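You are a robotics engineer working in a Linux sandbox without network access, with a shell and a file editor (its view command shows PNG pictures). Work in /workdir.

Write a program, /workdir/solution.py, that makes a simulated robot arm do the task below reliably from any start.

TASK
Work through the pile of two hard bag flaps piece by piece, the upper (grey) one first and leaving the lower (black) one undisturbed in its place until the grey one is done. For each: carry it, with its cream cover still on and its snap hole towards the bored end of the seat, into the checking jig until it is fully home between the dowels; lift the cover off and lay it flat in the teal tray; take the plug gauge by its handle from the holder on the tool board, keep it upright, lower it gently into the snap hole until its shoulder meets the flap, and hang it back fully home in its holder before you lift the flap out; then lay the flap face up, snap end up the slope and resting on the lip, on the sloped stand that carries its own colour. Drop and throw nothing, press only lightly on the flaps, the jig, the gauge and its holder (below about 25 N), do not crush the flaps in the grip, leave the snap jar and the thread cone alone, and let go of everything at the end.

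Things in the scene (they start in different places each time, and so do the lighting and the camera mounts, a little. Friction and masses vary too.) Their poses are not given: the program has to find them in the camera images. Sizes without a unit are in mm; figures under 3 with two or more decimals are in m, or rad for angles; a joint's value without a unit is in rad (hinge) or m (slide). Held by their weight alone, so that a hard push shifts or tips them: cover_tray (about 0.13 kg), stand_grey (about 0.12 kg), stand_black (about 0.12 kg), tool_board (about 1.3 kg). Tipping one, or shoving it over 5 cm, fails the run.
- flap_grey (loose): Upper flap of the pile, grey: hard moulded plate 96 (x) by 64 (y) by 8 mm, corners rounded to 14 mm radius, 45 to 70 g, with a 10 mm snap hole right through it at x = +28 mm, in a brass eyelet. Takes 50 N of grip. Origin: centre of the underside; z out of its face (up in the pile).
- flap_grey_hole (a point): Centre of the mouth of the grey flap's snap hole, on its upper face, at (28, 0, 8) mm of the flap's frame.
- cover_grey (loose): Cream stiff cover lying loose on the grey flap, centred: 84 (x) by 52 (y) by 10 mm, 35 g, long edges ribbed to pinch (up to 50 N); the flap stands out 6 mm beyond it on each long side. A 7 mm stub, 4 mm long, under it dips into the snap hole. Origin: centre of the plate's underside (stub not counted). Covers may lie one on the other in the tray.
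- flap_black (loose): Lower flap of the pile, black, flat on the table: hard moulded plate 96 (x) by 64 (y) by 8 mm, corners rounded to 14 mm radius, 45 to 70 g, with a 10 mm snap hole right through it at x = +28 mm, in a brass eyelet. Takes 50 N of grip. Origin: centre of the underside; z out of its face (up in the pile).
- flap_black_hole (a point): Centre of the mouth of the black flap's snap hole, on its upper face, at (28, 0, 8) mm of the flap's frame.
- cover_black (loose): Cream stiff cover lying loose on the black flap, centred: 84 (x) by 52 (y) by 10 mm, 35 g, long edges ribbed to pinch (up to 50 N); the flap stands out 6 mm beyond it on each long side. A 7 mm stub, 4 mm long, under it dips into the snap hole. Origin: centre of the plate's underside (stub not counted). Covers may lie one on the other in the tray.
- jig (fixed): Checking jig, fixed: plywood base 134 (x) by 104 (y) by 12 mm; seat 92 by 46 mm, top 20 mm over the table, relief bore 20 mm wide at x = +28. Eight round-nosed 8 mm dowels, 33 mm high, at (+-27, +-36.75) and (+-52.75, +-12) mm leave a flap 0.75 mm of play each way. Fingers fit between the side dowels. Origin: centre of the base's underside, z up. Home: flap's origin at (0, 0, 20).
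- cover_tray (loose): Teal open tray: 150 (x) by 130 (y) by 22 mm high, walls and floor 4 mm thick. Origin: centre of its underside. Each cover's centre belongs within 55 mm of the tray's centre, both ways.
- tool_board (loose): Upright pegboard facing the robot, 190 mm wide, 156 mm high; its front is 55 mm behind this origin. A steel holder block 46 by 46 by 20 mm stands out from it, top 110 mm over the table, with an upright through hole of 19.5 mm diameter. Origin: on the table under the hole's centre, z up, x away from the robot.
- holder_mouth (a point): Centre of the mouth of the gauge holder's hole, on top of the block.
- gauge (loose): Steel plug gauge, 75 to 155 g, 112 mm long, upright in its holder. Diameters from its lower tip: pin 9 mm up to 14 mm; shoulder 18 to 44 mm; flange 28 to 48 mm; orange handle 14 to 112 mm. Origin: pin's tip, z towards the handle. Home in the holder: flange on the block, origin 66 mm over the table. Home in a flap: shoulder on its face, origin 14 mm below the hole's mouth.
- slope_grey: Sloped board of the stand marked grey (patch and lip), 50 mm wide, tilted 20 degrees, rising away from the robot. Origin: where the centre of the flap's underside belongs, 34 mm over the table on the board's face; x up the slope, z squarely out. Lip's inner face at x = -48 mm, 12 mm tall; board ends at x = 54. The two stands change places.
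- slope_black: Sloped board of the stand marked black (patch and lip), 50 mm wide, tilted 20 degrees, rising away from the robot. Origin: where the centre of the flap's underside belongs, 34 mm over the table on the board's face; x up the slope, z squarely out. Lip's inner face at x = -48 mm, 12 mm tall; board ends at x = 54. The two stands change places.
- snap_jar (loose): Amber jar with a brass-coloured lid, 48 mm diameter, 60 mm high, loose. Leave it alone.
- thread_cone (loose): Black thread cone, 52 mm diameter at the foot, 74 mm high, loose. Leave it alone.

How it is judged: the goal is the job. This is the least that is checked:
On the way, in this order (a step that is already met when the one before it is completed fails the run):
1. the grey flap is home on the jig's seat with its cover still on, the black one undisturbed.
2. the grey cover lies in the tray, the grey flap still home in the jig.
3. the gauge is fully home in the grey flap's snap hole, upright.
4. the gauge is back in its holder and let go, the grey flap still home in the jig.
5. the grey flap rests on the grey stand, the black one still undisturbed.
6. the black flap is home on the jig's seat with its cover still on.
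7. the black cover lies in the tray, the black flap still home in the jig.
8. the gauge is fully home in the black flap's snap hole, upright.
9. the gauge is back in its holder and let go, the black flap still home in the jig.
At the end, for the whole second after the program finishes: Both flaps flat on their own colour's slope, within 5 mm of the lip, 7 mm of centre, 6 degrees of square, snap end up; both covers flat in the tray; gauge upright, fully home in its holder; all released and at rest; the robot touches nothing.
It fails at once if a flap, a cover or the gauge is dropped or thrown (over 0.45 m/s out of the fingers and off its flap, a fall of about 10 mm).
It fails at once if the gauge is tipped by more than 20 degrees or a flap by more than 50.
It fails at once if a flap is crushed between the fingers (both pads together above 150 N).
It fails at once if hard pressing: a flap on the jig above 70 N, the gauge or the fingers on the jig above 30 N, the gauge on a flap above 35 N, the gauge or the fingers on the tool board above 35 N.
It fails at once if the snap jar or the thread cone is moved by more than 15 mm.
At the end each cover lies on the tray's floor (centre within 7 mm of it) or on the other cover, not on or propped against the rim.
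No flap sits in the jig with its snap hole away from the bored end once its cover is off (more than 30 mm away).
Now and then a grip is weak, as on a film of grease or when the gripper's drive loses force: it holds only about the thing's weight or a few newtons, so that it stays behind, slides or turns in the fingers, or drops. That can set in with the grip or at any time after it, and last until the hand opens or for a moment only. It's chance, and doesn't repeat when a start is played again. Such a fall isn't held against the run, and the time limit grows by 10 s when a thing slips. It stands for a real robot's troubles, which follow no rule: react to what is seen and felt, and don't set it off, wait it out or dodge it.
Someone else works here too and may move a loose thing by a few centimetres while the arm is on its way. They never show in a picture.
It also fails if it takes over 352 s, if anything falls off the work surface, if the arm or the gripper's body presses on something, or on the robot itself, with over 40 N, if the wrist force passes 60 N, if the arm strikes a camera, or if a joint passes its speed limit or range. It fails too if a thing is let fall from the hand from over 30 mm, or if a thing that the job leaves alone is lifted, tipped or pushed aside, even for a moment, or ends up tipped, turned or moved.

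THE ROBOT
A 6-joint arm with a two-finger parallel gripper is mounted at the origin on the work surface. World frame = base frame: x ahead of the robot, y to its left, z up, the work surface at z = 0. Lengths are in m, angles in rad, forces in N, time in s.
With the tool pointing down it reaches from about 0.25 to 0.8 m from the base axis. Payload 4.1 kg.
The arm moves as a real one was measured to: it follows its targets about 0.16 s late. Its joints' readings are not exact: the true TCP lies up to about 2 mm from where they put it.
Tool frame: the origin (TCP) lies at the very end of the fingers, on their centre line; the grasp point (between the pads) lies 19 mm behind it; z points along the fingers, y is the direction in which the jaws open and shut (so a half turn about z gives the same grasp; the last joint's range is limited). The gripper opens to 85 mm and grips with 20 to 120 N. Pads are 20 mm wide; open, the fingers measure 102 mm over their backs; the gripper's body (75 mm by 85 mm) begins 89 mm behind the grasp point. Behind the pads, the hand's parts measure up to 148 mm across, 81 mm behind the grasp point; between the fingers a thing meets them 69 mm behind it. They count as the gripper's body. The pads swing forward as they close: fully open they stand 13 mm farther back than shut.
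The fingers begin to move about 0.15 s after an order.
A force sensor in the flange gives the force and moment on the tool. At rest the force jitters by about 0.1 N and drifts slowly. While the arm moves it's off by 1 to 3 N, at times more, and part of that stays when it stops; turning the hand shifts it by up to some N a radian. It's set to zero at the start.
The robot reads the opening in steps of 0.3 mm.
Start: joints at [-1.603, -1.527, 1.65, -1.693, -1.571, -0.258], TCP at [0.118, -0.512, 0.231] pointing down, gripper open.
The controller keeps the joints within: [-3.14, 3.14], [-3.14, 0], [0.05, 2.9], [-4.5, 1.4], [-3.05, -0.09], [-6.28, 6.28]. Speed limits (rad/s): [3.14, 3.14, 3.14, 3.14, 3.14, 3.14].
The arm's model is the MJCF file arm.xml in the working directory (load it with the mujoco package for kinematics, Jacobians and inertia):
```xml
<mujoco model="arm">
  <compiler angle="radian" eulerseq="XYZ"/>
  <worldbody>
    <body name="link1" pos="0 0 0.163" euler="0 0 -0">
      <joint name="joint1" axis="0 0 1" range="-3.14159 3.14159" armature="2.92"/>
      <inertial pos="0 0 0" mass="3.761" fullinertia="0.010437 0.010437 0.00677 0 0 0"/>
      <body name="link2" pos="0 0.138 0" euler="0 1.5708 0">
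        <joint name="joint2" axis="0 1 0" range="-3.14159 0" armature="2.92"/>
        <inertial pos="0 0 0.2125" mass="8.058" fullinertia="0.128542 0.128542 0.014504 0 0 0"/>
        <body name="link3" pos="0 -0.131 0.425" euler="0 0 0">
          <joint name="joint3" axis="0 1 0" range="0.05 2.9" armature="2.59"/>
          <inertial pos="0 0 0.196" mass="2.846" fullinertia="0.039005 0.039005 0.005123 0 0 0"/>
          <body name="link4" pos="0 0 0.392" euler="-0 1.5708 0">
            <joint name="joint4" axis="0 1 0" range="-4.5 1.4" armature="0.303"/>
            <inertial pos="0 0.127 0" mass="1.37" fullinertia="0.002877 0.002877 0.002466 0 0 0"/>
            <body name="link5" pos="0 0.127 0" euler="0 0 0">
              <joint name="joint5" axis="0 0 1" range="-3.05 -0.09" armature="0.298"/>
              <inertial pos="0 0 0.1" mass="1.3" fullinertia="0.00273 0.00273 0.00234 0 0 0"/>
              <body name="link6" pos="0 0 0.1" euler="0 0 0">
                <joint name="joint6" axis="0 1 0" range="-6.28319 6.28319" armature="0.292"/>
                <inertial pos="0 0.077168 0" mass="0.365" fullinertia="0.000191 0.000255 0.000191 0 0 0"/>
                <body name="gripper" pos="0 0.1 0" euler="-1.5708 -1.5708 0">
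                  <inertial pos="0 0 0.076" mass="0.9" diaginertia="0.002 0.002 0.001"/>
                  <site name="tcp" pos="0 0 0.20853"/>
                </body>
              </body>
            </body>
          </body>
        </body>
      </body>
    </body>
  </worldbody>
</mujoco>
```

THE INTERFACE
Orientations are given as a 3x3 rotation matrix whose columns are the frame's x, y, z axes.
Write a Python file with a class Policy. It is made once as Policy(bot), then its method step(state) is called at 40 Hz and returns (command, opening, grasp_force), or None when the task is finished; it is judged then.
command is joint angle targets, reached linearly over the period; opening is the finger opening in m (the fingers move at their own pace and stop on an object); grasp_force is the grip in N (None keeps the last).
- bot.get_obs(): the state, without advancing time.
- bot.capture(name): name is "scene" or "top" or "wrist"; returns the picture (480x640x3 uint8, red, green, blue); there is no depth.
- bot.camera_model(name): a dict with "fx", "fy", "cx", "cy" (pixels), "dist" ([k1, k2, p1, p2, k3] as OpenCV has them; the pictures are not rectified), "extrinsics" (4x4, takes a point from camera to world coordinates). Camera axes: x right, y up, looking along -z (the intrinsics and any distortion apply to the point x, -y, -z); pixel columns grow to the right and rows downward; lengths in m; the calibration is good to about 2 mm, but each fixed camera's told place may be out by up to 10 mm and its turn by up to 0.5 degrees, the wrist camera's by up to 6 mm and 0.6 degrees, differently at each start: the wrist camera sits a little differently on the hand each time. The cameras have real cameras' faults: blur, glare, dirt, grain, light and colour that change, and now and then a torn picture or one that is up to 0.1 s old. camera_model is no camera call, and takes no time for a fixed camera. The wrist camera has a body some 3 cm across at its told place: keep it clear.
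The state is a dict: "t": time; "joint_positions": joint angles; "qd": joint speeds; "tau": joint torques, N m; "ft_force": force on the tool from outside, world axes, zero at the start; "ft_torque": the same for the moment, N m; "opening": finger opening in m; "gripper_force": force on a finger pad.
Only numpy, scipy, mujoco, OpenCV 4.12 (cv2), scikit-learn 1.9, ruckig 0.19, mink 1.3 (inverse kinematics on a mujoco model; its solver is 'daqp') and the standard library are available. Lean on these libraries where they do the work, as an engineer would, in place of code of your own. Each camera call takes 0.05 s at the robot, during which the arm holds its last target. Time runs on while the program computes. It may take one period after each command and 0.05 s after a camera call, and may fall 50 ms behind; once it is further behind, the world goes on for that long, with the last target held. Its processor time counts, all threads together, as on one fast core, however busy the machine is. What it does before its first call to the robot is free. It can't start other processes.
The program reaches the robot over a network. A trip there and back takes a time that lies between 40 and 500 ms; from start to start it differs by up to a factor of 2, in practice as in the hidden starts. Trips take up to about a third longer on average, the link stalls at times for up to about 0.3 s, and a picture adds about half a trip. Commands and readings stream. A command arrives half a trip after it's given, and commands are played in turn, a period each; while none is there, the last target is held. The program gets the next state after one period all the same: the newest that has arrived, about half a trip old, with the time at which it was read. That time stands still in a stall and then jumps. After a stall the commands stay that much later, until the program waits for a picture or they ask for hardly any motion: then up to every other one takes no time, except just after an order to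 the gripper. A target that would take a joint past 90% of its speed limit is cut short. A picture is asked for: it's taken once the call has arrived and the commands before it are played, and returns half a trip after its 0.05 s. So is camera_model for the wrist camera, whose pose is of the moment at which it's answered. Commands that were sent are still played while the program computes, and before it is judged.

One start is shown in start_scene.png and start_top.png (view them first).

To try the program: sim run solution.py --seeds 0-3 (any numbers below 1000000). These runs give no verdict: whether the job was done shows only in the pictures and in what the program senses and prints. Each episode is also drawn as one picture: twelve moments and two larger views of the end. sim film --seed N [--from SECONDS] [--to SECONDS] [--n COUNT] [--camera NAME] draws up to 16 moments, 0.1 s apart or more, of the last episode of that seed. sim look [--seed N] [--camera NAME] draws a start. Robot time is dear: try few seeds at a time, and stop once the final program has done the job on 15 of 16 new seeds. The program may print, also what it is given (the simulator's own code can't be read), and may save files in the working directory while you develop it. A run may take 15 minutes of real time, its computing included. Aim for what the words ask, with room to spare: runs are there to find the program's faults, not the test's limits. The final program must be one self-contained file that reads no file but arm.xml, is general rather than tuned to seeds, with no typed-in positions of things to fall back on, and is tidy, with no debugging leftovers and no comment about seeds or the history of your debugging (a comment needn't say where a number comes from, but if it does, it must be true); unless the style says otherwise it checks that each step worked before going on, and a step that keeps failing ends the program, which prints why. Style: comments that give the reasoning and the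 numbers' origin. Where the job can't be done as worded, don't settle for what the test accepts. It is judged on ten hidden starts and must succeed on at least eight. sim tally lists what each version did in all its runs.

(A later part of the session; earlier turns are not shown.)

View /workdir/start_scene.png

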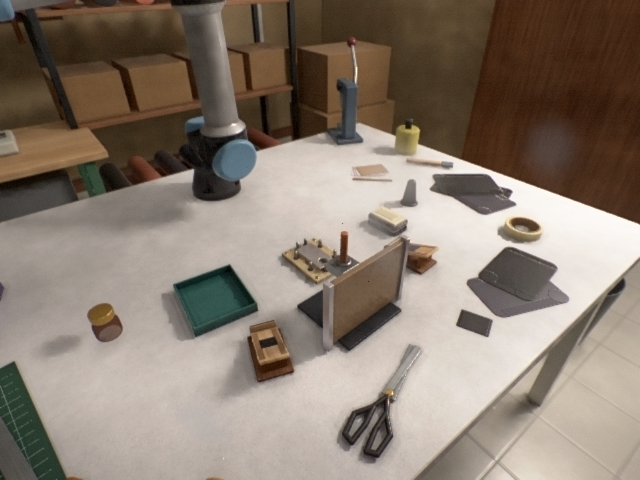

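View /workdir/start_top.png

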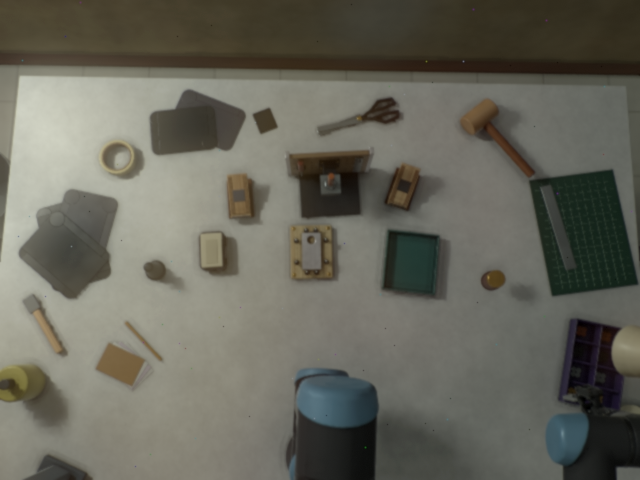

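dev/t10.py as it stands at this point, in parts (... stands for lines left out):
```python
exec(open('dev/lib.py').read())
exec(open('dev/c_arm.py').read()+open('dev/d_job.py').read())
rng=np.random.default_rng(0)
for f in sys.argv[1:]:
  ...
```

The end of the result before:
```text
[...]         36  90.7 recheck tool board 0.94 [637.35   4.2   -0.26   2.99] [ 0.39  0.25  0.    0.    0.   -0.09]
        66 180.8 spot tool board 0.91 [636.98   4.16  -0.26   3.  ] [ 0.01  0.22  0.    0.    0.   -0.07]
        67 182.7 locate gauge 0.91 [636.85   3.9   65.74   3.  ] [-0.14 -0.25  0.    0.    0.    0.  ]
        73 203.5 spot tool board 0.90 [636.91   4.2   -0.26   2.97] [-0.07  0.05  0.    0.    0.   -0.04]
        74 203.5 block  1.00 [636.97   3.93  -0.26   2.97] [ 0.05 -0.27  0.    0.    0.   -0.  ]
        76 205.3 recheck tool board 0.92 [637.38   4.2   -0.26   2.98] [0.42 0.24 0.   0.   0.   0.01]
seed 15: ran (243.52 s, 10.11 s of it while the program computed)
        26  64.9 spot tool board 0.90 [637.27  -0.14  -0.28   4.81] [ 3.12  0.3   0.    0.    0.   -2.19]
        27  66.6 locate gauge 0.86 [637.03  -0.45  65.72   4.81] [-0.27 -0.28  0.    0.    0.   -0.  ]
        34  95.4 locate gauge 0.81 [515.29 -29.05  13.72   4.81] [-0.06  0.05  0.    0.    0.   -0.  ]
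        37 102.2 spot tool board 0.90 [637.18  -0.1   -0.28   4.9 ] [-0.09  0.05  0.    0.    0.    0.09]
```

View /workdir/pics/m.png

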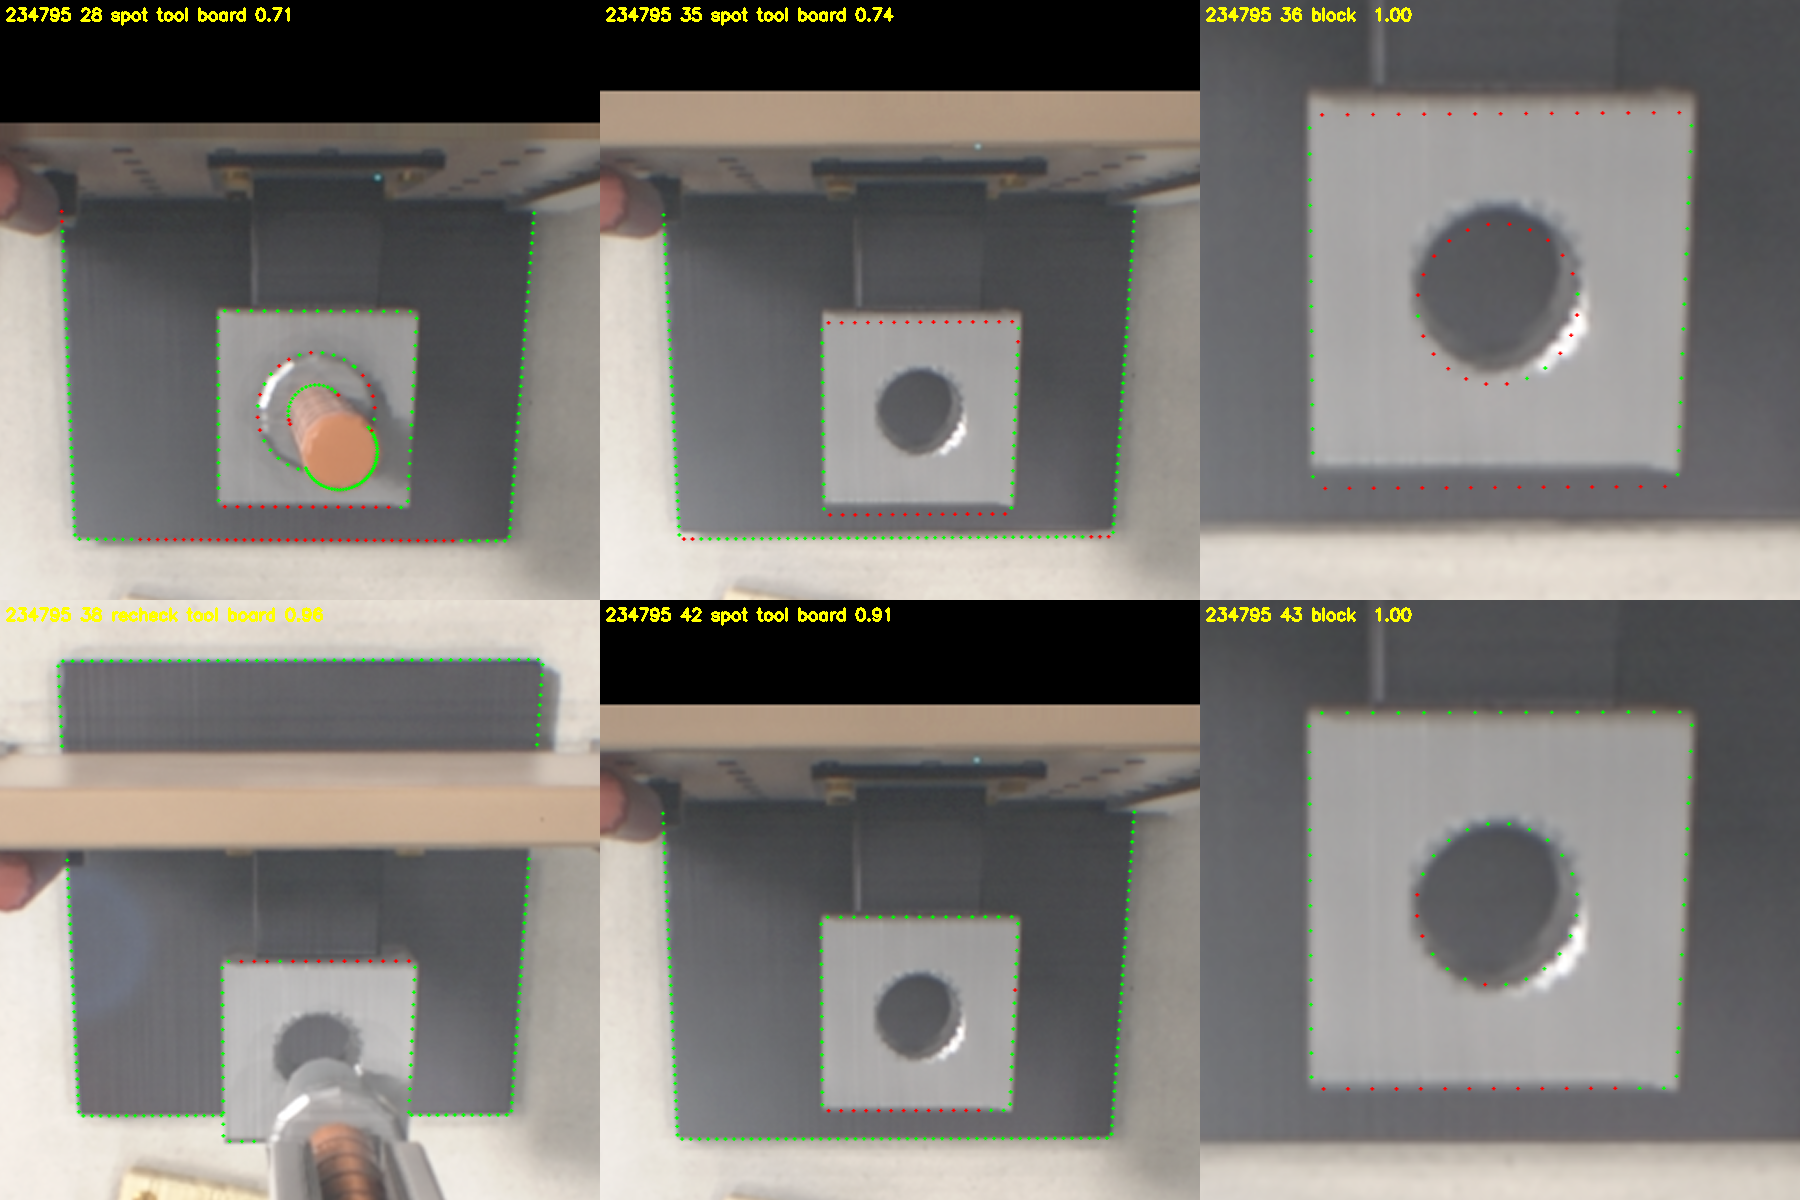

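```bash
cd /workdir; python - <<'E'
exec(open('dev/ed.py').read())
sub('b_shapes.py',"edge(box(46, 46), 110).edge(box(149, 149, 20), 8, DARKER)","edge(box(46, 46), 110, spacing=2).edge(box(149, 149, 20), 8, DARKER, spacing=6)")
sub('d_job.py',"""        self.board = fit(HOLDER, board, [view], spread(0.5, 0.5, 0, 0, 0, 0), (2,))[0]
        LOG('block', '', view, HOLDER, self.board, 1, board)""","""        self.board = fit(HOLDER, board, [view], spread(2, 2, 0, 0, 0, 0), (6, 3, 2))[0]
        LOG('block', '', view, HOLDER, self.board, 1, board)""",
"self.jig[2, 3] + 2 * MM + dip","self.jig[2, 3] + 1.5 * MM + dip","tips=2,","tips=1.5,")
E
cat > dev/t11.py <<'E'
exec(open('dev/lib.py').read())
exec(open('dev/c_arm.py').read()+open('dev/d_job.py').read())
for f in '234795 256126 252465 231511 259007 226677 239377 257248 231850 215611 253761'.split():
  R,_=load(f);G=[r for r in R if r['kind']=='locate' and r['name']=='gauge'][0]['T'];o=f
  for r in R:
    if r['name']=='tool board' and r['kind']!='top':
        v=rv(r);S=globals()[r['shape']];T,q=find(S,r['exp'],v,FLAT)
        if S is BOARD and r['kind']=='spot': T=fit(HOLDER,T,[v],spread(2,2,0,0,0,0),(6,3,2))[0];o+=' B'
        o+=' %.2f(%.1f %.1f)'%(q,*so(offset(G,T))[:2])
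  print(o)
E
python dev/t11.py; python dev/build.py; sed -n '70,420p' solution.py
```

```bash
cd /workdir; sed -n '420,900p' solution.py; awk 'length>115{print FILENAME": "FNR": "length}' solution.py
```

```text
234795 0.76(0.3 0.2) B 0.70(0.3 0.1) 0.97(0.4 0.3) 0.99(0.4 0.3) B 0.88(0.4 0.0) 0.99(0.3 0.3) 0.88(0.4 0.2) B 0.65(0.5 0.1) 0.99(0.4 0.3) 0.99(0.4 0.3) B 0.84(0.4 0.0) 0.99(0.3 0.3)
256126 0.86(0.1 0.2) B 0.73(0.3 0.2) 0.99(0.3 0.1) 0.87(0.3 0.2) B 0.83(0.2 0.1) 0.99(0.3 0.1)
252465 0.86(0.3 0.2) B 0.81(0.3 0.1) 0.99(0.5 0.3) 0.87(0.3 0.3) B 0.85(0.3 0.1) 0.97(0.5 0.3)
231511 0.87(0.2 0.2) B 0.82(0.3 0.1) 0.99(0.4 0.2) 0.82(0.3 0.3) B 0.82(0.3 0.1) 0.99(0.4 0.2)
259007 0.83(0.0 -0.0) B 0.80(0.3 0.0) 0.75(0.4 0.1) 0.82(-0.0 0.0) B 0.79(0.3 0.1) 0.85(0.1 0.1)
226677 0.84(0.1 0.1) B 0.82(0.1 0.1) 0.99(0.2 0.1) 0.87(0.1 0.2) B 0.82(0.2 0.1) 0.99(0.2 0.1)
239377 0.87(0.1 0.3) B 0.92(0.2 0.1) 0.97(0.2 0.2) 0.88(0.2 0.3) B 0.84(0.1 0.1) 0.99(0.2 0.2)
257248 0.89(0.1 0.2) B 0.81(0.1 0.2) 0.98(0.0 0.2) 0.89(0.2 0.3) B 0.79(0.2 0.2) 0.98(-0.0 0.2)
231850 0.86(0.3 0.2) B 0.82(0.3 0.0) 0.95(0.2 0.1) 0.87(0.5 0.2) B 0.82(0.3 0.0) 0.95(0.2 0.1)
215611 0.83(0.0 0.2) B 0.80(0.1 0.2) 0.96(0.1 0.2) 0.83(0.1 0.2) B 0.79(0.0 0.2) 0.92(0.0 0.2)
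253761 0.89(0.0 0.2) B 0.86(0.1 0.3) 0.93(0.0 0.2) 0.88(0.1 0.3) B 0.88(0.0 0.3) 0.93(0.0 0.1)
def levelled(T):
    return pose(*T[:3, 3], yaw_of(T))


def apart(A, B):
    return norm(A[:2, 3] - B[:2, 3])


# ---------------------------------------------------------------- shapes (sizes in mm)

def box(length, width, x=0, y=0):
    return np.array([[1, 1], [-1, 1], [-1, -1], [1, -1]]) * [length / 2, width / 2] + [x, y]


def disc(diameter, x=0, y=0, sides=24):
    a = np.arange(sides) * 2 * np.pi / sides
    return np.c_[np.cos(a), np.sin(a)] * diameter / 2 + [x, y]


def rounded(length, width, radius):
    arc = np.linspace(0, np.pi / 2, 8)
    return np.vstack([c + radius * np.c_[np.cos(arc + k * np.pi / 2), np.sin(arc + k * np.pi / 2)]
                      for k, c in enumerate(box(length - 2 * radius, width - 2 * radius))])


# What kind of edge to expect: the face inside it against what lies outside, where that holds in any light.
ANY, LIGHTER, DARKER, FAINTLY_DARKER, REDDER, LESS_RED, REDDER_OR_SHADED, LIGHT_LINE = range(8)


class Shape:
    """A thing as the cameras see it: points along its edges, convex solids that can hide
    them, and roughly coloured faces. `level` is the height at which most edges lie."""

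    def __init__(self, level=0):
        self.level = level * MM
        self.point, self.along, self.out = (np.zeros((0, 3)) for _ in range(3))
        self.kind, self.far_only = np.zeros(0, int), np.zeros(0, bool)
        self.solids, self.faces = [], []

    def edge(self, outline, z, kind=ANY, frame=np.eye(4), far_only=False, spacing=3):
        """Sample an anticlockwise outline, or one side of it. A `far_only` edge shows only
        where the side below it, which has the same colour, faces away from the camera."""
        corners = np.c_[outline, np.full(len(outline), z)]
        for a, b in zip(corners[:1] if len(corners) == 2 else corners, np.roll(corners, -1, 0)):
            n = max(1, round(norm(b - a) / spacing))
            points = a + np.outer((np.arange(n) + 0.5) / n, b - a)
            along = (b - a) / norm(b - a)
            out = np.cross(along, [0, 0, 1])
            self.point = np.r_[self.point, apply(frame, points * MM)]
            self.along = np.r_[self.along, [frame[:3, :3] @ along] * n]
            self.out = np.r_[self.out, [frame[:3, :3] @ out] * n]
            self.kind = np.r_[self.kind, [kind] * n]
            self.far_only = np.r_[self.far_only, [far_only] * n]
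        return self

    def solid(self, outline, z0, z1, frame=np.eye(4)):
        """A convex prism, kept as the planes that bound it."""
        side = np.roll(outline, -1, 0) - outline
        out = np.c_[side[:, 1], -side[:, 0]] / norm(side, axis=1)[:, None]
        planes = np.r_[np.c_[out, np.zeros(len(out)), -(out * outline).sum(1) * MM],
                       [[0, 0, 1, -z1 * MM], [0, 0, -1, z0 * MM]]]
        self.solids.append(planes @ inv(frame))
        return self

    def face(self, outline, z, colour, frame=np.eye(4)):
        """A face whose colour is given as a share of the table's red, green and blue."""
        self.faces.append((apply(frame, np.c_[outline, np.full(len(outline), z)] * MM), colour))
        return self

    def add(self, other, frame=np.eye(4)):
        self.point = np.r_[self.point, apply(frame, other.point)]
        self.along = np.r_[self.along, other.along @ frame[:3, :3].T]
        self.out = np.r_[self.out, other.out @ frame[:3, :3].T]
        self.kind = np.r_[self.kind, other.kind]
        self.far_only = np.r_[self.far_only, other.far_only]
        self.solids += [planes @ inv(frame) for planes in other.solids]
        self.faces += [(apply(frame, corners), colour) for corners, colour in other.faces]
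        return self

    def hides(self, T, points, eye):
        """Which world points this shape, standing at T, hides from the eye."""
        points, eye = apply(inv(T), points), apply(inv(T), eye)
        hidden = np.zeros(len(points), bool)
        for planes in self.solids:
            # Shrunk a little, so that a solid does not hide its own edges.
            outside = points @ planes[:, :3].T + planes[:, 3] + 0.05 * MM
            rate = (eye - points) @ planes[:, :3].T + 1e-12
            crossing = -outside / rate
            enters = np.where(rate < 0, crossing, 0).max(1).clip(0)
            hidden |= enters < np.where(rate > 0, crossing, 1).min(1)
        return hidden


# Sizes are the task's. Those it does not give (dowel collars, the cover's printed panel, the
# stands' patch and foot, the tool board's foot, bevels) and the colours were measured in pictures.
JIG = (Shape(16).edge(box(133.5, 103.5), 10).edge(box(92, 46), 20).edge(disc(20.6, 28), 19.6)
       .solid(box(92, 46), 12, 19.5).face(box(134, 104), 12, (0.95, 0.8, 0.55))
       .face(box(92, 46), 20, (0.7, 0.7, 0.72)).face(disc(20, 28), 20, (0.6, 0.5, 0.35)))
DOWELS = Shape()
for centre in np.r_[box(54, 73.5), box(105.5, 24)]:
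    DOWELS.solid(disc(9.5, *centre, sides=8), 12, 33)
    JIG.edge(disc(13, *centre, sides=16), 13.5, DARKER).face(disc(11, *centre), 14, (0.35, 0.33, 0.3))
JIG.add(DOWELS)
SEAT = pose(z=20 * MM)

OUTLINE = rounded(96, 64, 14)
HOLE = pose(28 * MM, 0, 8 * MM)
EYELET = Shape().edge(disc(9.8), 0, DARKER).edge(disc(15.3), 0)
FLAP = Shape(7).edge(OUTLINE, 7, far_only=True).edge(OUTLINE, 1).solid(OUTLINE, 1, 7).add(EYELET, HOLE)
for sign in (1, -1):
    FLAP.edge(sign * np.array([[-32, 28.7], [32, 28.7]]), 8.2, LIGHT_LINE)
    FLAP.edge(sign * np.array([[44.7, -16], [44.7, 16]]), 8.2, LIGHT_LINE)

PANEL = Shape(10).edge(box(60, 30, -4), 10.6, FAINTLY_DARKER)
COVER = (Shape(10).edge(box(84, 52), 8, LIGHTER, far_only=True).edge(box(84, 52), 2, LIGHTER)
         .solid(box(84, 52), 2, 8).add(PANEL))
ON_FLAP = pose(z=8 * MM)
ON_STUB = pose(z=2.4 * MM, pitch=-3.3 * DEG)  # on a flat surface: propped 4 mm, 70 mm from its end
COVERED_FLAP = Shape(14).add(FLAP).add(COVER, ON_FLAP)
PILE = (Shape(30).face(rounded(93, 61, 13), 26, (0.35, 0.35, 0.35))
        .face(box(81, 49), 36, (1.15, 1.08, 0.9)).face(box(57, 27, -4), 36, (1.06, 1.0, 0.83)))

TRAY = (Shape(21).edge(box(150, 130), 21, LESS_RED, far_only=True).edge(box(150, 130), 1, LESS_RED)
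        .solid(box(150, 130), 1, 21).face(box(150, 130), 22, (0.2, 0.42, 0.4)))

SLOPE = pose(z=34 * MM, pitch=-20 * DEG)
STAND = (Shape(34).edge(box(30, 30), 0.3, LESS_RED, SLOPE, spacing=1.5)
         .edge(box(107.5, 49.4), -0.5, REDDER, SLOPE, far_only=True)
         .edge([[53.75, -24], [53.75, 24]], -4.5, REDDER, SLOPE)
         .edge(box(100, 63.3), 5, REDDER, far_only=True).edge(box(100, 63.3), 1, REDDER)
         .solid(box(107.5, 49.4), -4.5, -0.5, SLOPE).solid(box(6, 50, -51), -1, 12, SLOPE).solid(box(100, 63.3), 1, 5)
         .face(box(100, 63), 6, (0.55, 0.33, 0.2)).face(box(108, 50), 0, (0.95, 0.68, 0.42), SLOPE)
         .face(box(28, 28), 0, (0.35, 0.33, 0.33), SLOPE))

BOARD = (Shape(110).edge(box(46, 46), 110, spacing=2).edge(box(149, 149, 20), 8, DARKER, spacing=6)
         .solid(box(46, 46), 90, 110).solid(box(14, 200, 61), 8, 157)
         .face(box(149, 149, 20), 8, (0.2, 0.2, 0.22))
         .face(box(156, 190), 0, (0.4, 0.3, 0.22), pose(55 * MM, 0, 78 * MM, pitch=90 * DEG))
         .face(box(12, 190, 61), 156, (0.75, 0.6, 0.45)).face(box(46, 46), 110, (0.6, 0.6, 0.62))
         .face(disc(14), 145, (0.8, 0.45, 0.3)).face(disc(14), 178, (0.9, 0.45, 0.25)))
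HOLDER = Shape(110).edge(box(46, 46), 110).edge(disc(20), 109.8).solid(box(40, 40), 90, 109)
IN_HOLDER = pose(z=66 * MM)

GAUGE = (Shape(80).edge(disc(13.2, sides=80), 111.5, REDDER_OR_SHADED, far_only=True).edge(disc(13.2, sides=40), 48, REDDER)
         .edge(disc(27.6, sides=32), 47.5, far_only=True).edge(disc(27.6, sides=32), 44.5)
         .edge(disc(17.6), 14.5).solid(disc(13.2, sides=40), 48, 111.5)
         .solid(disc(27.6, sides=32), 44.5, 47.5).solid(disc(17.6), 14.5, 44))
BOARD_WITH_GAUGE = Shape(110).add(BOARD).add(GAUGE, IN_HOLDER)


def setback(opening):
    """How far the fingertips stand behind the TCP. Each finger swings on a link; these
    figures for it give the told 13 mm at full opening."""
    return (57.2 - np.sqrt(57.5 ** 2 - (opening / MM / 2 - 5.5) ** 2)) * MM


def fingers(opening):
    """Generous boxes round the fingers and their links, in the hand's frame."""
    shape, half, tip = Shape(), opening / MM / 2, setback(opening) / MM
    for side in (1, -1):
        shape.solid(box(24, 11, 0, side * (half + 4.7)), tip - 1.5, tip + 70)
        shape.solid(box(44, 90, 0, side * (half + 46)), tip + 58, 140)
    return shape


# ---------------------------------------------------------------- pictures

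# Brightness and two colour differences. Colour weighs more, as shadows hardly change it.
TONE = np.array([[0.25, 0.5, 0.25], [1, -1, 0], [0.6, 0.6, -1.2]])


def redness(tone):
    """Red less the mean of green and blue, as a share of the brightness."""
    return (0.75 * tone[..., 1] + 0.42 * tone[..., 2]) / (np.abs(tone[..., 0]) + 10)


def weight(kind, lighter, redder, shaded=False):
    """What a step counts for as an edge of this kind, given how much lighter and redder its
    inside is, and whether that is far darker over several pixels."""
    return np.choose(kind, [1, lighter > 0, lighter < 0, 2 * (lighter < 0), redder > 0.1, redder < -0.1,
                            (redder > 0.1) | shaded, 1])


class View:
    """One undistorted picture. The camera stands at `carrier @ mount`; `blockers` are
    (shape, pose) pairs known to be in the way."""

    def __init__(self, rgb, model, carrier, mount, blockers=()):
        self.K = np.array([[model["fx"], 0, model["cx"]], [0, model["fy"], model["cy"]], [0, 0, 1]])
        maps = cv2.initUndistortRectifyMap(self.K, np.array(model["dist"]), None, self.K,
                                           rgb.shape[1::-1], cv2.CV_32FC1)
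        self.rgb = cv2.remap(rgb.astype(np.float32), *maps, cv2.INTER_CUBIC,
                             borderMode=cv2.BORDER_REPLICATE).clip(0)
        self.tone = cv2.transform(self.rgb, TONE)
        # Most of any picture is plain, so the typical step between near pixels is its grain.
        grain = np.median(norm(self.tone[::8, :-2:8] - self.tone[::8, 2::8], axis=2))
        self.least_step = float(max(6, 2.2 * grain))
        self.carrier, self.mount, self.blockers = carrier, mount, list(blockers)

    @property
    def eye(self):
        return (self.carrier @ self.mount)[:3, 3]

    def matrix(self, mount=None):
        camera = self.carrier @ (self.mount if mount is None else mount)
        return self.K @ np.diag([1, -1, -1]) @ inv(camera)[:3]

    def project(self, points, mount=None):
        p = apply(self.matrix(mount), points)
        return p[:, :2] / p[:, 2:]

    def cast(self, points, z):
        """Where the lines of sight through the points meet the level z."""
        rays = points - self.eye
        return (self.eye + rays * (z - self.eye[2]) / rays[:, 2:])[:, :2]

    def plan(self, image, corner, z, cell, size):
        """The image as a map of the level z: columns along x and rows along y from `corner`."""
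        H = self.matrix() @ np.array([[cell, 0, corner[0]], [0, cell, corner[1]], [0, 0, z], [0, 0, 1]])
        return cv2.warpPerspective(image, H, size, flags=cv2.INTER_LINEAR | cv2.WARP_INVERSE_MAP,
                                   borderMode=cv2.BORDER_REPLICATE)

    def visible(self, shape, T, anywhere=False):
        """Indices of the edge points in sight; `anywhere` leaves out only those the shape hides itself."""
        points = apply(T, shape.point)
        seen = ~shape.hides(T, points, self.eye)
        seen &= ~shape.far_only | ((shape.out @ T[:3, :3].T * (self.eye - points)).sum(1) < 0)
        if not anywhere:
            uv = self.project(points)
            seen &= ((uv > 14) & (uv < np.array(self.rgb.shape[1::-1]) - 14)).all(1)
            for blocker, where in self.blockers:
                seen &= ~blocker.hides(where, points, self.eye)
        return np.flatnonzero(seen)

    def colour(self, points):
        uv = self.project(points).astype(np.float32)
        return np.median(cv2.remap(self.rgb, uv[None], None, cv2.INTER_LINEAR)[0], 0)

    def edges(self, shape, T, reach):
        """Look `reach` pixels to both sides of each edge point for a step in the picture.
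        Returns the points' indices, the steps' pixels, the edges' normals and the steps' sizes,
        where 1 is the least that counts."""
        index = self.visible(shape, T)
        if not len(index):
            return index, np.zeros((0, 2)), np.zeros((0, 2)), np.zeros(0)
        points = shape.point[index]
        uv = self.project(apply(T, points))
        along = self.project(apply(T, points + MM * shape.along[index])) - uv
        along /= norm(along, axis=1)[:, None]
        normal = np.c_[along[:, 1], -along[:, 0]]
        outward = self.project(apply(T, points + MM * shape.out[index])) - uv
        normal *= np.where((normal * outward).sum(1) < 0, -1, 1)[:, None]
        across = np.arange(-reach - 5, reach + 5.1, 0.5)
        grid = (uv[:, None, None] + normal[:, None, None] * across[:, None, None]
                + along[:, None, None] * np.array([-2.25, -0.75, 0.75, 2.25])[:, None])
        strip = cv2.remap(self.tone, grid.reshape(len(uv), -1, 2).astype(np.float32), None,
                          cv2.INTER_CUBIC, borderMode=cv2.BORDER_REPLICATE)
        profile = cv2.resize(strip, (len(across), len(uv)), interpolation=cv2.INTER_AREA)

        def at(values, pixels):
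            return values[:, 9 + 2 * pixels:values.shape[1] - 9 + 2 * pixels]

        step = at(profile, -1) - at(profile, 1)
        broad = cv2.blur(profile, (7, 1))  # colour is coarser and noisier than brightness
        inside, outside = at(broad, -3), at(broad, 3)
        ridge = (at(profile, 0) - (at(profile, -2) + at(profile, 2)) / 2)[..., 0]
        kind, across = shape.kind[index, None], across[9:-9]
        size = norm(step, axis=2) * weight(kind, step[..., 0], redness(inside) - redness(outside),
                                           inside[..., 0] < 0.7 * outside[..., 0])
        size = np.where(kind == LIGHT_LINE, 2.5 * ridge, size) / self.least_step
        left, middle, right = size[:, :-2], size[:, 1:-1], size[:, 2:]
        peaks = middle * (middle > left) * (middle >= right)
        best = (peaks * np.exp(-(across[1:-1] / reach) ** 2)).argmax(1)
        row = np.arange(len(uv)), best
        bend = np.minimum(left[row] - 2 * middle[row] + right[row], -1e-6)
        shift = across[1:-1][best] + (0.25 * (left[row] - right[row]) / bend).clip(-0.5, 0.5)
        return index, uv + normal * shift[:, None], normal, peaks[row]


def fit(shape, T, views, spread, reaches=(5, 3, 2), pivot=np.eye(4), mount_spread=None):
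    """Refine the pose T on the edges in the views. `spread` is how far each of its six
    coordinates, taken at the shape's `pivot`, is expected to be off. With `mount_spread` the
    camera's mount is fitted too, and stored in the views. Returns the pose and the share of
    edge points that fit to about a pixel."""
    spread = np.r_[spread, [] if mount_spread is None else mount_spread]
    start_mount = views[0].mount

    def unpack(x):
        v = x * spread
        mount = None if mount_spread is None else start_mount @ nudge(v[6:])
        return T @ pivot @ nudge(v[:6]) @ inv(pivot), mount

    def match(view, where, reach):
        index, uv, normal, size = view.edges(shape, where, reach)
        ok = size > 1
        return shape.point[index[ok]], uv[ok], normal[ok], normal

    def misses(x, matches):
        where, mount = unpack(x)
        return np.concatenate([((view.project(apply(where, points), mount) - uv) * normal).sum(1)
                               for view, (points, uv, normal, _) in zip(views, matches)])

    def residuals(x, matches, scale):
        # Cauchy loss on the edges only, so that shadows and neighbours pull little.
        miss = misses(x, matches) / scale
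        return np.r_[np.sign(miss) * np.sqrt(np.log1p(miss ** 2)), x]

    x = np.zeros(len(spread))
    for reach in reaches:
        matches = [match(view, unpack(x)[0], reach) for view in views]
        x = least_squares(residuals, x, args=(matches, 0.3 * reach), method="lm", ftol=1e-4).x
        if mount_spread is not None:
            for view in views:
                view.mount = unpack(x)[1]
    # An outline that is out along its own length still fits on two sides, so the share is the
    # geometric mean of those in two directions. The added unit matrix discounts a mere few points.
    sought = np.vstack([normals for *_, normals in matches])
    met = np.vstack([normals for _, _, normals, _ in matches])[np.abs(misses(x, matches)) < 1.2]
    share = np.sqrt(abs(np.linalg.det(met.T @ met)) / np.linalg.det(sought.T @ sought + np.eye(2)))
    return unpack(x)[0], share


def candidates(shape, T, view, reach, turn, count=4):
    """The likeliest poses within `reach` and `turn` of T, by sliding the shape's edges over
    a map of the picture's edge directions."""
    cell, bins = 1.0 * MM, 8
    z = T[2, 3] + shape.level
    stamps = []
    for angle in np.linspace(-turn, turn, 2 * round(turn / (2.5 * DEG)) + 1):
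        turned = pose(*T[:3, 3], angle) @ pose(*-T[:3, 3]) @ T
        index = view.visible(shape, turned, anywhere=True)
        index = index[::1 + len(index) // 160]
        xy = view.cast(apply(turned, shape.point[index]), z)
        along = view.cast(apply(turned, shape.point[index] + MM * shape.along[index]), z) - xy
        outward = np.round(np.arctan2(-along[:, 0], along[:, 1]) / (2 * np.pi) * bins).astype(int) % bins
        stamps.append((turned, np.round((xy - T[:2, 3]) / cell).astype(int), outward, shape.kind[index]))
    span, half = round(reach / cell), max(np.abs(stamp[1]).max() for stamp in stamps)
    side, width = 2 * (span + half) + 1, 2 * span + 1
    plan = view.plan(cv2.GaussianBlur(view.tone, (0, 0), 1.0), T[:2, 3] - (span + half) * cell, z,
                     cell, (side, side))
    gx, gy = cv2.Sobel(plan, -1, 1, 0, scale=0.25), cv2.Sobel(plan, -1, 0, 1, scale=0.25)
    red_x, red_y = (cv2.Sobel(redness(plan), -1, *order, scale=0.4) for order in ((1, 0), (0, 1)))
    xx, xy, yy = (np.einsum("ijk,ijk->ij", a, b) for a, b in ((gx, gx), (gx, gy), (gy, gy)))
    energy = xx + yy + 1e-6
    strength = energy / (energy + (1.5 * view.least_step) ** 2)  # saturates, so bold edges do not rule

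    @functools.cache
    def response(direction, kind):
        c, s = (np.float32(f(2 * np.pi * direction / bins)) for f in (np.cos, np.sin))
        agreement = ((xx * c * c + 2 * xy * c * s + yy * s * s) / energy) ** 2
        fitting = weight(kind, -gx[..., 0] * c - gy[..., 0] * s, -red_x * c - red_y * s)
```

```text
        fitting = weight(kind, -gx[..., 0] * c - gy[..., 0] * s, -red_x * c - red_y * s)
        value = np.minimum(agreement * strength * fitting, 1).astype(np.float32)
        value = cv2.blur(cv2.dilate(value, np.ones((2, 2))), (2, 2), anchor=(0, 0))
        return value - 0.5 * cv2.blur(value, (11, 11))  # texture fits anything: discount it

    scores = np.zeros((len(stamps), width, width), np.float32)
    for score, (_, cells, outward, kinds) in zip(scores, stamps):
        for (x, y), direction, kind in zip(cells + half, outward, kinds):
            score += response(direction, kind)[y:y + width, x:x + width]
        score /= len(cells)
    poses = []
    for _ in range(count):
        k, y, x = np.unravel_index(scores.argmax(), scores.shape)
        poses.append(pose((x - span) * cell, (y - span) * cell) @ stamps[k][0])
        scores[:, max(y - 3, 0):y + 4, max(x - 3, 0):x + 4] = -1
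    return poses


def best(results):
    """The (pose, score) pair that scores highest."""
    return max(results, key=lambda result: result[1])


def find(shape, T, view, spread, reach=60 * MM, turn=25 * DEG):
    """Search round T, refine the likeliest poses and keep the one that fits best."""
    return best(fit(shape, guess, [view], spread) for guess in candidates(shape, T, view, reach, turn))


def shortlist(shape, guesses, view, count):
    """The guessed poses whose edges best meet steps in the picture."""
    def support(T):
        size = view.edges(shape, T, 2)[3]
        return np.minimum(size, 2).sum() / max(len(size), 16)

    return sorted(guesses, key=support)[-count:]


def overview(shape, view, taken=()):
    """Rough pose of a thing from the top camera, anywhere within reach ahead of the robot but
    not on the poses `taken`: its coloured faces are drawn at each turn and correlated with a
    map of the table. Returns the pose and the correlation."""
    def detail(rgb):
        # Broad changes of brightness are mostly shadow and glare.
        tone = cv2.transform(rgb, TONE)
        return tone - cv2.GaussianBlur(tone, (0, 0), 3) * np.float32([0.85, 0.2, 0.2])

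    cell, corner, size = 3 * MM, np.array([0.2, -0.66]), (220, 440)
    plan = view.plan(view.rgb, corner, shape.level, cell, size)
    plan = detail(plan / np.median(plan, (0, 1)))
    places = corner + cell * np.dstack(np.meshgrid(*map(np.arange, size)))
    free = norm(places, axis=2) < 0.8
    for T in taken:
        free &= norm(places - T[:2, 3], axis=2) > 85 * MM
    middle, found = places.mean((0, 1)), []
    for yaw in np.arange(-35, 36, 7) * DEG:
        faces = [(view.cast(apply(pose(*middle, 0, yaw), corners), shape.level) - middle) / cell
                 for corners, _ in shape.faces]
        half = np.abs(np.vstack(faces)).max(0).astype(int) + 4
        stamp = np.full((*(2 * half[::-1] + 1), 3), 200, np.uint8)
        for corners, (_, colour) in zip(faces, shape.faces):
            cv2.fillConvexPoly(stamp, np.round((corners + half) * 16).astype(np.int32),
                               [200 * c for c in colour], shift=4)
        stamp = detail(cv2.GaussianBlur(stamp.astype(np.float32), (0, 0), 0.9))
        score = cv2.matchTemplate(plan, stamp, cv2.TM_CCOEFF_NORMED)
        score = np.pad(score, half[::-1, None]) * free
        found.append((pose(*places.reshape(-1, 2)[score.argmax()], 0, yaw), score.max()))
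    return best(found)


# ---------------------------------------------------------------- the arm

PERIOD = 1 / 40
OPEN = 85 * MM
GRIP = 30.0  # N: many times any thing's weight, and well under the 50 N that flaps and covers take
TOUCH = 3.0  # N: above what the force reading wanders by during a slow move

# Speed and acceleration. Carrying is mild enough for a loose cover to stay put on its flap.
FREE, CARRY, DRAW, CLOSE = (0.4, 1.5), (0.25, 0.8), (0.08, 0.5), (0.05, 0.4)

# How far the command may run ahead of the last reading while feeling for contact. The arm was
# measured to press about 30 N per mm, so this bounds the force however late the readings come.
GENTLE, BRISK = 0.55 * MM, 0.9 * MM

# The hand's frame is the tool's turned over: z up and x towards the wrist camera,
# so that a hand holding a thing squarely has the thing's own axes.
TURN_OVER = np.diag([1.0, -1, -1, 1])


class Setback(Exception):
    """A step did not work; the message says why."""


class Arm:
    """Motion, fingers and wrist camera. Methods that take time are generators, which yield
    once per period after setting `command` and `opening`."""

    def __init__(self, bot):
        model = mujoco.MjModel.from_xml_path("arm.xml")
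        self.solver, self.reader = mink.Configuration(model), mink.Configuration(model)
        self.task = mink.FrameTask("tcp", "site", position_cost=1.0, orientation_cost=0.3)
        self.limits = [mink.ConfigurationLimit(model)]
        self.bot, self.state = bot, bot.get_obs()
        self.command, self.opening = np.array(self.state["joint_positions"]), OPEN
        self.solver.update(self.command)
        self.target = self.hand()
        self.camera = bot.camera_model("wrist")
        self.mount = inv(self.hand()) @ self.camera["extrinsics"]

    def hand(self):
        """The hand's pose by the last joint readings."""
        self.reader.update(np.array(self.state["joint_positions"]))
        return self.reader.get_transform_frame_to_world("tcp", "site").as_matrix() @ TURN_OVER

    def aim(self, hand):
        self.task.set_target(mink.SE3.from_matrix(hand @ TURN_OVER))
        for _ in range(2):
            velocity = mink.solve_ik(self.solver, [self.task], 1.0, "daqp", 1e-9, limits=self.limits)
            self.solver.integrate_inplace(velocity, 1.0)
        self.target, self.command = hand, self.solver.q

    def move(self, goal, pace):
        """A straight, jerk-limited move."""
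        def coordinates(T):
            yaw, pitch, roll = Rotation.from_matrix(T[:3, :3]).as_euler("ZYX")
            # Yaw is kept within one fixed turn, so the last joint never winds up.
            return [*T[:3, 3], (yaw + 0.75 * np.pi) % (2 * np.pi) - 0.75 * np.pi, pitch, roll]

        scale = np.array([1, 1, 1, 4.5, 3, 3])  # rad per metre of the pace
        plan, path = ruckig.InputParameter(6), ruckig.Trajectory(6)
        plan.current_position, plan.target_position = coordinates(self.target), coordinates(goal)
        plan.max_velocity, plan.max_acceleration = scale * pace[0], scale * pace[1]
        plan.max_jerk = scale * pace[1] * 8
        plan.synchronization = ruckig.Synchronization.Phase
        ruckig.Ruckig(6).calculate(plan, path)
        for t in np.arange(PERIOD, path.duration + PERIOD, PERIOD):
            c = path.at_time(min(t, path.duration))[0]
            self.aim(pose(*c[:5]) @ nudge([0, 0, 0, c[5], 0, 0]))
            yield

    def wait(self, done, seconds):
        """Until `done()` has held for three new readings, or the time is up."""
        last, count = self.state["t"], 0
        deadline = last + seconds
        while count < 3 and last < deadline:
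            yield
            if self.state["t"] > last:
                last, count = self.state["t"], count + 1 if done() else 0

    def settle(self):
        yield from self.wait(lambda: np.abs(self.state["joint_positions"] - self.command).max() < 2e-4, 1.2)

    def feel(self, goal, lead):
        """Creep straight to `goal`, unless something resists first; returns whether it did."""
        start = self.target
        way = goal[:3, 3] - start[:3, 3]
        length = norm(way)
        way = way / max(length, 1e-9)
        sent, forces, last_advance = 0.0, [], self.state["t"]
        while True:
            reached = (self.hand()[:3, 3] - start[:3, 3]) @ way
            forces.append(np.array(self.state["ft_force"]))
            rise = (np.median(forces[-40:], axis=0) - forces[-1]) @ way
            # The sensor's zero wanders, so contact is a rise over the last second, a large change
            # in any direction, or an arm that has stopped following.
            if (rise > TOUCH or norm(forces[-1] - forces[0]) > 3 * TOUCH
                    or self.state["t"] > last_advance + 2):
                self.aim(pose(*way * (reached - 0.1 * MM)) @ start)
                yield from self.settle()
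                return True
            if reached > length - 0.1 * MM:
                return False
            further = min(length, sent + 3 * lead * PERIOD, reached + lead)
            if further > sent + 0.01 * MM:
                sent, last_advance = further, self.state["t"]
                self.aim(pose(*way * sent) @ start)
            yield

    def open(self, opening):
        self.opening = opening
        yield from self.wait(lambda: abs(self.state["opening"] - opening) < 1 * MM, 2.0)

    def firm(self):
        return self.state["gripper_force"] > GRIP / 2

    def close_on(self, width):
        """Returns whether the fingers stopped, with a firm grip, on something that wide. They are
        sent only a little further, so that if a flap slips out they do not snatch its cover."""
        def gripping():
            # Loaded at their tips the fingers give, and read about 2 mm less than the width.
            return -4 * MM < self.state["opening"] - width < 2 * MM and self.firm()

        # Slowly at the end: snapping shut, the swinging tips would knock the thing downwards.
        for gap in np.arange(3, -5, -0.5):
            self.opening = width + gap * MM
            yield
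        self.opening = width - 9 * MM
        yield from self.wait(gripping, 2.0)
        return gripping()

    def look(self):
        yield from self.settle()
        rgb = self.bot.capture("wrist")
        self.state = self.bot.get_obs()
        hand = self.hand()
        return View(rgb, self.camera, hand, self.mount, [(fingers(self.state["opening"]), hand)])


# ---------------------------------------------------------------- the job

def spread(x, y, z, roll, pitch, yaw):
    """How far a pose may be off, from mm and degrees."""
    return np.array([x * MM, y * MM, z * MM, roll * DEG, pitch * DEG, yaw * DEG])


FLAT = spread(5, 5, 0, 0, 0, 5)
ANYHOW = spread(10, 10, 10, 10, 10, 10)
IN_FINGERS = spread(0.1, 0.2, 2, 0, 1, 0.2)  # flat pads let a thing slide down and turn about y
AMPLY = np.diag([1.06, 1.06, 1, 1])  # enlarges a blocker, so that its own outline is masked too
SEEN = 0.55  # share of a shape's edge points that must fit for it to count as seen
TRIES = 5
# Where to aim in turn (mm) if a thing catches on its way in. The pads centre it in y, so x comes first.
AIMS = ((0, 0), (0.7, 0), (-0.7, 0), (1.4, 0), (-1.4, 0), (0, 0.7), (0, -0.7))


class Item:
    """A thing to pick up. In mm: its `width` across the pads, the height `tips` over its origin
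    that the fingertips go down to, and the `highest` at which they still get enough of it."""

    def __init__(self, name, shape, where, width, tips, highest):
        self.name, self.shape, self.pose = name, shape, where
        self.width, self.tips, self.highest = width * MM, tips * MM, highest * MM
        self.top = shape.point[:, 2].max()
        self.freedom = np.array([1, 1, 1, 1, 1, shape is not GAUGE])  # a round thing has no yaw to fit
        self.cover = ON_FLAP if shape is COVERED_FLAP else None  # pose of the cover riding on it
        self.slid = False  # has moved in the fingers since it was taken, or may have
        self.strayed = False  # fell or was misplaced, so it may lie anyhow
        self.balked = 0  # how often the fingers found no room beside it
        self.unclear = 0  # how often it could not be made out just after being taken

    @property
    def doubt(self):
        """How many mm its height may be off while it is held. One picture tells depth poorly."""
        return 7.0 if self.slid else 2.0


def lies_at(where, home, distance, angle):
    miss = offset(home, where)
    return norm(miss[:3]) < distance * MM and norm(miss[3:]) < angle * DEG


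def blackness(view, stand):
    """Against the wood round it, the grey patch has as much blue but less red (about 0); the
    black one has less of both (about 0.45). Glare and the light's strength cancel in the ratio."""
    def colour(outline):
        return view.colour(apply(stand @ SLOPE, np.c_[outline, np.zeros(len(outline))] * MM))

    lack = colour(np.r_[disc(14, 32), disc(14, -30)]) - colour(disc(10))
    return lack[2] / max(lack[0], 1.0)


def held_pose(item, expected, view):
    """Where a held item is in a picture, and the share of its edges that fit there. Unless it has
    clearly shifted, that is `expected` itself, which is known better than one picture can tell."""
    hand = (inv(expected) @ view.carrier)[:3, 3]
    tips = hand[2] + setback(item.width)
    # It turns about the middle of where the pads (38 mm long) touch it.
    pivot = pose(hand[0], 0, tips + 19 * MM if item.shape is GAUGE else 4 * MM)

    def refine(T, freedom):
        return fit(item.shape, T, [view], freedom * item.freedom, (4, 2), pivot)

    def shifted(T):
        # Three pixels are a slide of about 2 mm.
        now, before = (view.project(apply(where, item.shape.point)) for where in (T, expected))
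        return norm(now - before, axis=1).max() > 3

    found, share = refine(expected, IN_FINGERS)
    if share > 0.72 and not shifted(found):
        return expected, share
    unmoved = refine(expected, IN_FINGERS / 50)[1] if shifted(found) else share
    # The gauge hangs below the pads and hardly turns; a plate is balanced between them.
    notch = (1.5 if item.shape is GAUGE else 4) * DEG
    slid = [expected @ pose(z=slide) for slide in np.arange(tips - item.top, 6 * MM, 2 * MM)]
    about = expected @ pivot
    turned = [about @ pose(pitch=n * notch) @ inv(about) @ T for T in slid for n in range(-5, 6) if n]
    results = [refine(T, IN_FINGERS * [0.5, 1, 1, 1, 0, 1]) for T in shortlist(item.shape, slid, view, 3)]
    for T in [found] + shortlist(item.shape, turned, view, 3):
        T, share = refine(T, IN_FINGERS * [4, 1, 1, 1, 2, 1])
        results.append((T, share - 0.04 - 0.03 * abs(offset(expected, T)[4]) / notch))  # a turn has to earn its place
    found, share = best(results)
    if not shifted(found):
        return expected, max(share, unmoved)
    return (found, share) if share > max(unmoved, 0.5) + 0.13 else (expected, unmoved)


class Job:
    """The steps are generators. Each checks its result and raises Setback if it fell short,
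    and can be started again from whatever state that left."""

    def __init__(self, bot):
        self.bot, self.arm = bot, Arm(bot)
        self.held = self.grip = None  # the item in the fingers, and its pose in the hand's frame
        self.jig = self.tray = self.board = self.pile = self.stands = None
        self.stowed = None  # the first cover's pose in the tray's frame

    def run(self):
        yield from self.attempt("find everything", self.survey)
        yield from self.attempt("calibrate on the jig", self.calibrate)
        # Held deep, the gauge can slide 48 mm before it is lost, and its flange still shows.
        gauge = Item("gauge", GAUGE, self.board @ IN_HOLDER, width=14, tips=64, highest=80)
        for colour, level in (("grey", 18 * MM), ("black", 0.0)):
            flap = Item(f"{colour} flap", COVERED_FLAP, raised(self.pile, level), width=64, tips=-3.5, highest=5.5)
            yield from self.attempt(f"seat the {flap.name}", self.seat, flap)
            cover = Item(f"{colour} cover", COVER, flap.pose @ flap.cover, width=52, tips=1.5, highest=7)
            yield from self.attempt(f"stow the {cover.name}", self.stow, cover)
            flap = Item(flap.name, FLAP, flap.pose, width=64, tips=-3.5, highest=5.5)
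            yield from self.attempt(f"gauge the {flap.name}", self.plug, gauge, flap)
            yield from self.attempt("hang up the gauge", self.hang, gauge, flap)
            yield from self.attempt(f"lay out the {flap.name}", self.lay_out, flap, colour)
        yield from self.arm.settle()

    def attempt(self, title, step, *args):
        """Run a step until it works, watching the fingers for the loss of what they hold."""
        for _ in range(TRIES):
            try:
                for _ in step(*args):
                    yield
                    if self.held and self.arm.state["opening"] < self.held.width - 6 * MM:
                        item = self.held
                        item.pose, item.strayed = self.arm.hand() @ self.grip, True
                        yield from self.let_go(item)
                        raise Setback(f"the {item.name} slipped out of the fingers")
                print(f"{self.arm.state['t']:5.1f} s  {title}: done")
                return
            except Setback as setback:
                print(f"{self.arm.state['t']:5.1f} s  {title}: {setback}")
        raise Setback(f"could not {title} in {TRIES} tries")

    # ------------------------------------------------------------ getting about and seeing

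    def travel(self, goal):
        """Up, across and down, and round the front of the gauge holder if it is in the way."""
        start, pace = self.arm.target, CARRY if self.held else FREE
        height = max(start[2, 3], goal[2, 3])
        if apart(start, goal) > 15 * MM:
            height = max(height, self.jig[2, 3] + 36 * MM)  # the dowels are 33 mm high
        stops = [start]
        # The holder's half width of 23 mm, the hand's of 74 mm, and a margin.
        lane, middle, berth = self.board[0, 3] - 110 * MM, self.board[1, 3], 120 * MM
        for end, other in ((start, goal), (goal, start)):
            side = np.sign(end[1, 3] - middle)
            if height < 170 * MM and end[0, 3] > lane and side * (other[1, 3] - middle) < berth < abs(end[1, 3] - middle):
                stops.append(pose(lane, middle + side * berth, 0, yaw_of(end)))
        for stop in stops + [goal]:
            yield from self.arm.move(at_height(stop, height), pace)
        yield from self.arm.move(goal, pace)

    def look(self):
        """Take a wrist picture, and follow in it any slip of what is held."""
        item = self.held
        for _ in range(3):  # a picture may be torn
            view = yield from self.arm.look()
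            view.blockers += [(DOWELS, self.jig), (HOLDER, self.board)]
            if not item:
                return view
            expected = view.carrier @ self.grip
            found, share = held_pose(item, expected, view)
            if share > SEEN:
                if found is not expected:
                    self.grip, item.slid = inv(view.carrier) @ found, True
                    print(f"{self.arm.state['t']:5.1f} s  the {item.name} has shifted in the fingers")
                break
        else:
            item.slid = True
        view.blockers.append((item.shape, view.carrier @ self.grip @ AMPLY))
        return view

    def spot(self, name, shape, where, vantage):
        """Find a thing near `where`, with the hand at `where @ vantage`; follow it if it was moved."""
        for _ in range(4):
            yield from self.travel(where @ vantage)
            view = yield from self.look()
            found, share = find(shape, where, view, FLAT)
            if share < SEEN:
                vantage = raised(vantage, 25 * MM)  # a wider view, with glare and shadows elsewhere
            elif apart(found, where) > 12 * MM:
                where = found
            else:
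                return found, view
        raise Setback(f"cannot see the {name}")

    def recheck(self, name, shape, where):
        """A last look before placing something, in case its place has been moved meanwhile."""
        for _ in range(2):
            view = yield from self.look()
            found, share = fit(shape, where, [view], FLAT / 10)
            rival = find(shape, where, view, FLAT, 40 * MM, 10 * DEG)[1]
            if share > max(SEEN, rival - 0.1) and lies_at(found, where, 2, 2):
                return
        raise Setback(f"the {name} is no longer where it was")

    def locate(self, item, earlier=()):
        """Measure an item with the open fingers just over it, where the arm's own errors drop out."""
        self.arm.opening = OPEN
        yield from self.travel(item.pose @ pose(z=item.top + 10 * MM - setback(OPEN)))
        yield from self.arm.open(OPEN)
        for _ in range(3):
            view = yield from self.look()
            found, share = fit(item.shape, item.pose, [view], FLAT * item.freedom)
            if share < 0.7 and item.shape is not GAUGE:
                found, share = best([(found, share), find(item.shape, item.pose, view, FLAT, 8 * MM, 15 * DEG)])
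            if share > SEEN:
                item.pose = fit(item.shape, found, [view, *earlier], FLAT * item.freedom, (2,))[0]
                return
        item.strayed = True
        raise Setback(f"the {item.name} is not where it should be")

    def search(self, item):
        """Find a strayed flap or cover, which may lie tilted on anything, from two viewpoints."""
        self.arm.opening = OPEN
        near = at_height(levelled(item.pose), self.jig[2, 3])
        # Close to the tool board the hand has to stay above the gauge.
        height = (190 if apart(near, self.board) < 110 * MM else 100) * MM
        yield from self.travel(near @ pose(-40 * MM, 0, height))
        first = yield from self.look()
        # A fall shifts a cover on its flap, so find the cover first, and then the flap under it.
        shape = COVER if item.cover is not None else item.shape
        leans = ((2, 0, 0), (12, 0, 0), (26, 0, 0), (18, 15, 0), (18, -15, 0), (22, 32, 0), (22, -32, 0),
                 (18, 0, 18), (28, 0, -18))  # height, roll, pitch
        guesses = [fit(shape, T, [first], ANYHOW, (8, 5, 3, 2)) for z, roll, pitch in leans
                   for T in candidates(shape, near @ nudge(spread(0, 0, z, roll, pitch, 0)),
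                                       first, 100 * MM, 50 * DEG, 3)]
        other_cover = self.pile @ ON_FLAP if self.stowed is None else self.tray @ self.stowed
        found, share = best((T, share * (not lies_at(T, other_cover, 9, 10))) for T, share in guesses)
        if share < SEEN:
            raise Setback(f"cannot find where the {item.name} went")
        yield from self.travel(at_height(levelled(found), height) @ pose(10 * MM, 0, -15 * MM))
        views = [first, (yield from self.look())]

        def refine(shape, T):
            # Lying plainly on the table, the tray's floor or the seat is likelier than a slight lean.
            rests = [at_height(levelled(T), self.jig[2, 3] + z * MM) @ (ON_STUB if shape is COVER else np.eye(4))
                     for z in (0, 4, 20)]
            lying = best(fit(shape, rest, views, FLAT) for rest in rests)
            leaning = fit(shape, T, views, ANYHOW, (8, 5, 3, 2))
            T, share = lying if lying[1] > leaning[1] - 0.05 else leaning
            if share < SEEN + 0.1:  # with all six coordinates free, chance fits more
                raise Setback(f"cannot make out how the {item.name} lies")
            return levelled(T) if tilt_of(T) < 2 * DEG else T

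        found = refine(shape, found)
        if item.cover is not None:
            cover = found
            under = [cover @ inv(ON_FLAP), cover @ inv(ON_FLAP @ ON_STUB)]  # stub in the hole, or out of it
            for view in views:
                view.blockers.append((COVER, cover @ AMPLY))
            found = refine(FLAP, best(find(FLAP, T, first, FLAT, 12 * MM, 15 * DEG) for T in under)[0])
            item.cover = inv(found) @ cover
            if abs(item.cover[1, 3]) > 8 * MM:  # the closing fingers push a lesser overhang back
                raise Setback(f"the cover has come off the {item.name}")
            item.shape = Shape(14).add(FLAP).add(COVER, item.cover)
        item.pose = found

    # ------------------------------------------------------------ handling

    def take(self, item):
        """Grip a located item, lift it 5 mm and check that it came along."""
        arm = self.arm
        opening = item.width + (8 if item.strayed else 12) * MM
        swing = setback(opening) - setback(item.width)  # the tips go down by this much as they close
        spot = item.pose @ pose((0, 10, -10)[item.balked % 3] * MM)
        # Keep the lowest corner of a fingertip clear of the table.
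        dip = abs(spot[2, 0]) * 10 * MM + abs(spot[2, 1]) * (item.width / 2 + 4 * MM)
        tips = np.clip(self.jig[2, 3] + 1.5 * MM + dip - spot[2, 3], item.tips, item.highest)
        goal = spot @ pose(z=tips - setback(item.width))
        arm.opening = opening
        if item.strayed:
            yield from self.travel(spot @ pose(z=item.top + 20 * MM))
            yield from arm.move(spot @ pose(z=item.top + 4 * MM - setback(opening)), CLOSE)
            yield from arm.settle()
            if (yield from arm.feel(goal @ pose(z=-swing), BRISK)):
solution.py: 200: 118
solution.py: 213: 124
solution.py: 708: 118
solution.py: 771: 122
solution.py: 1062: 116
```

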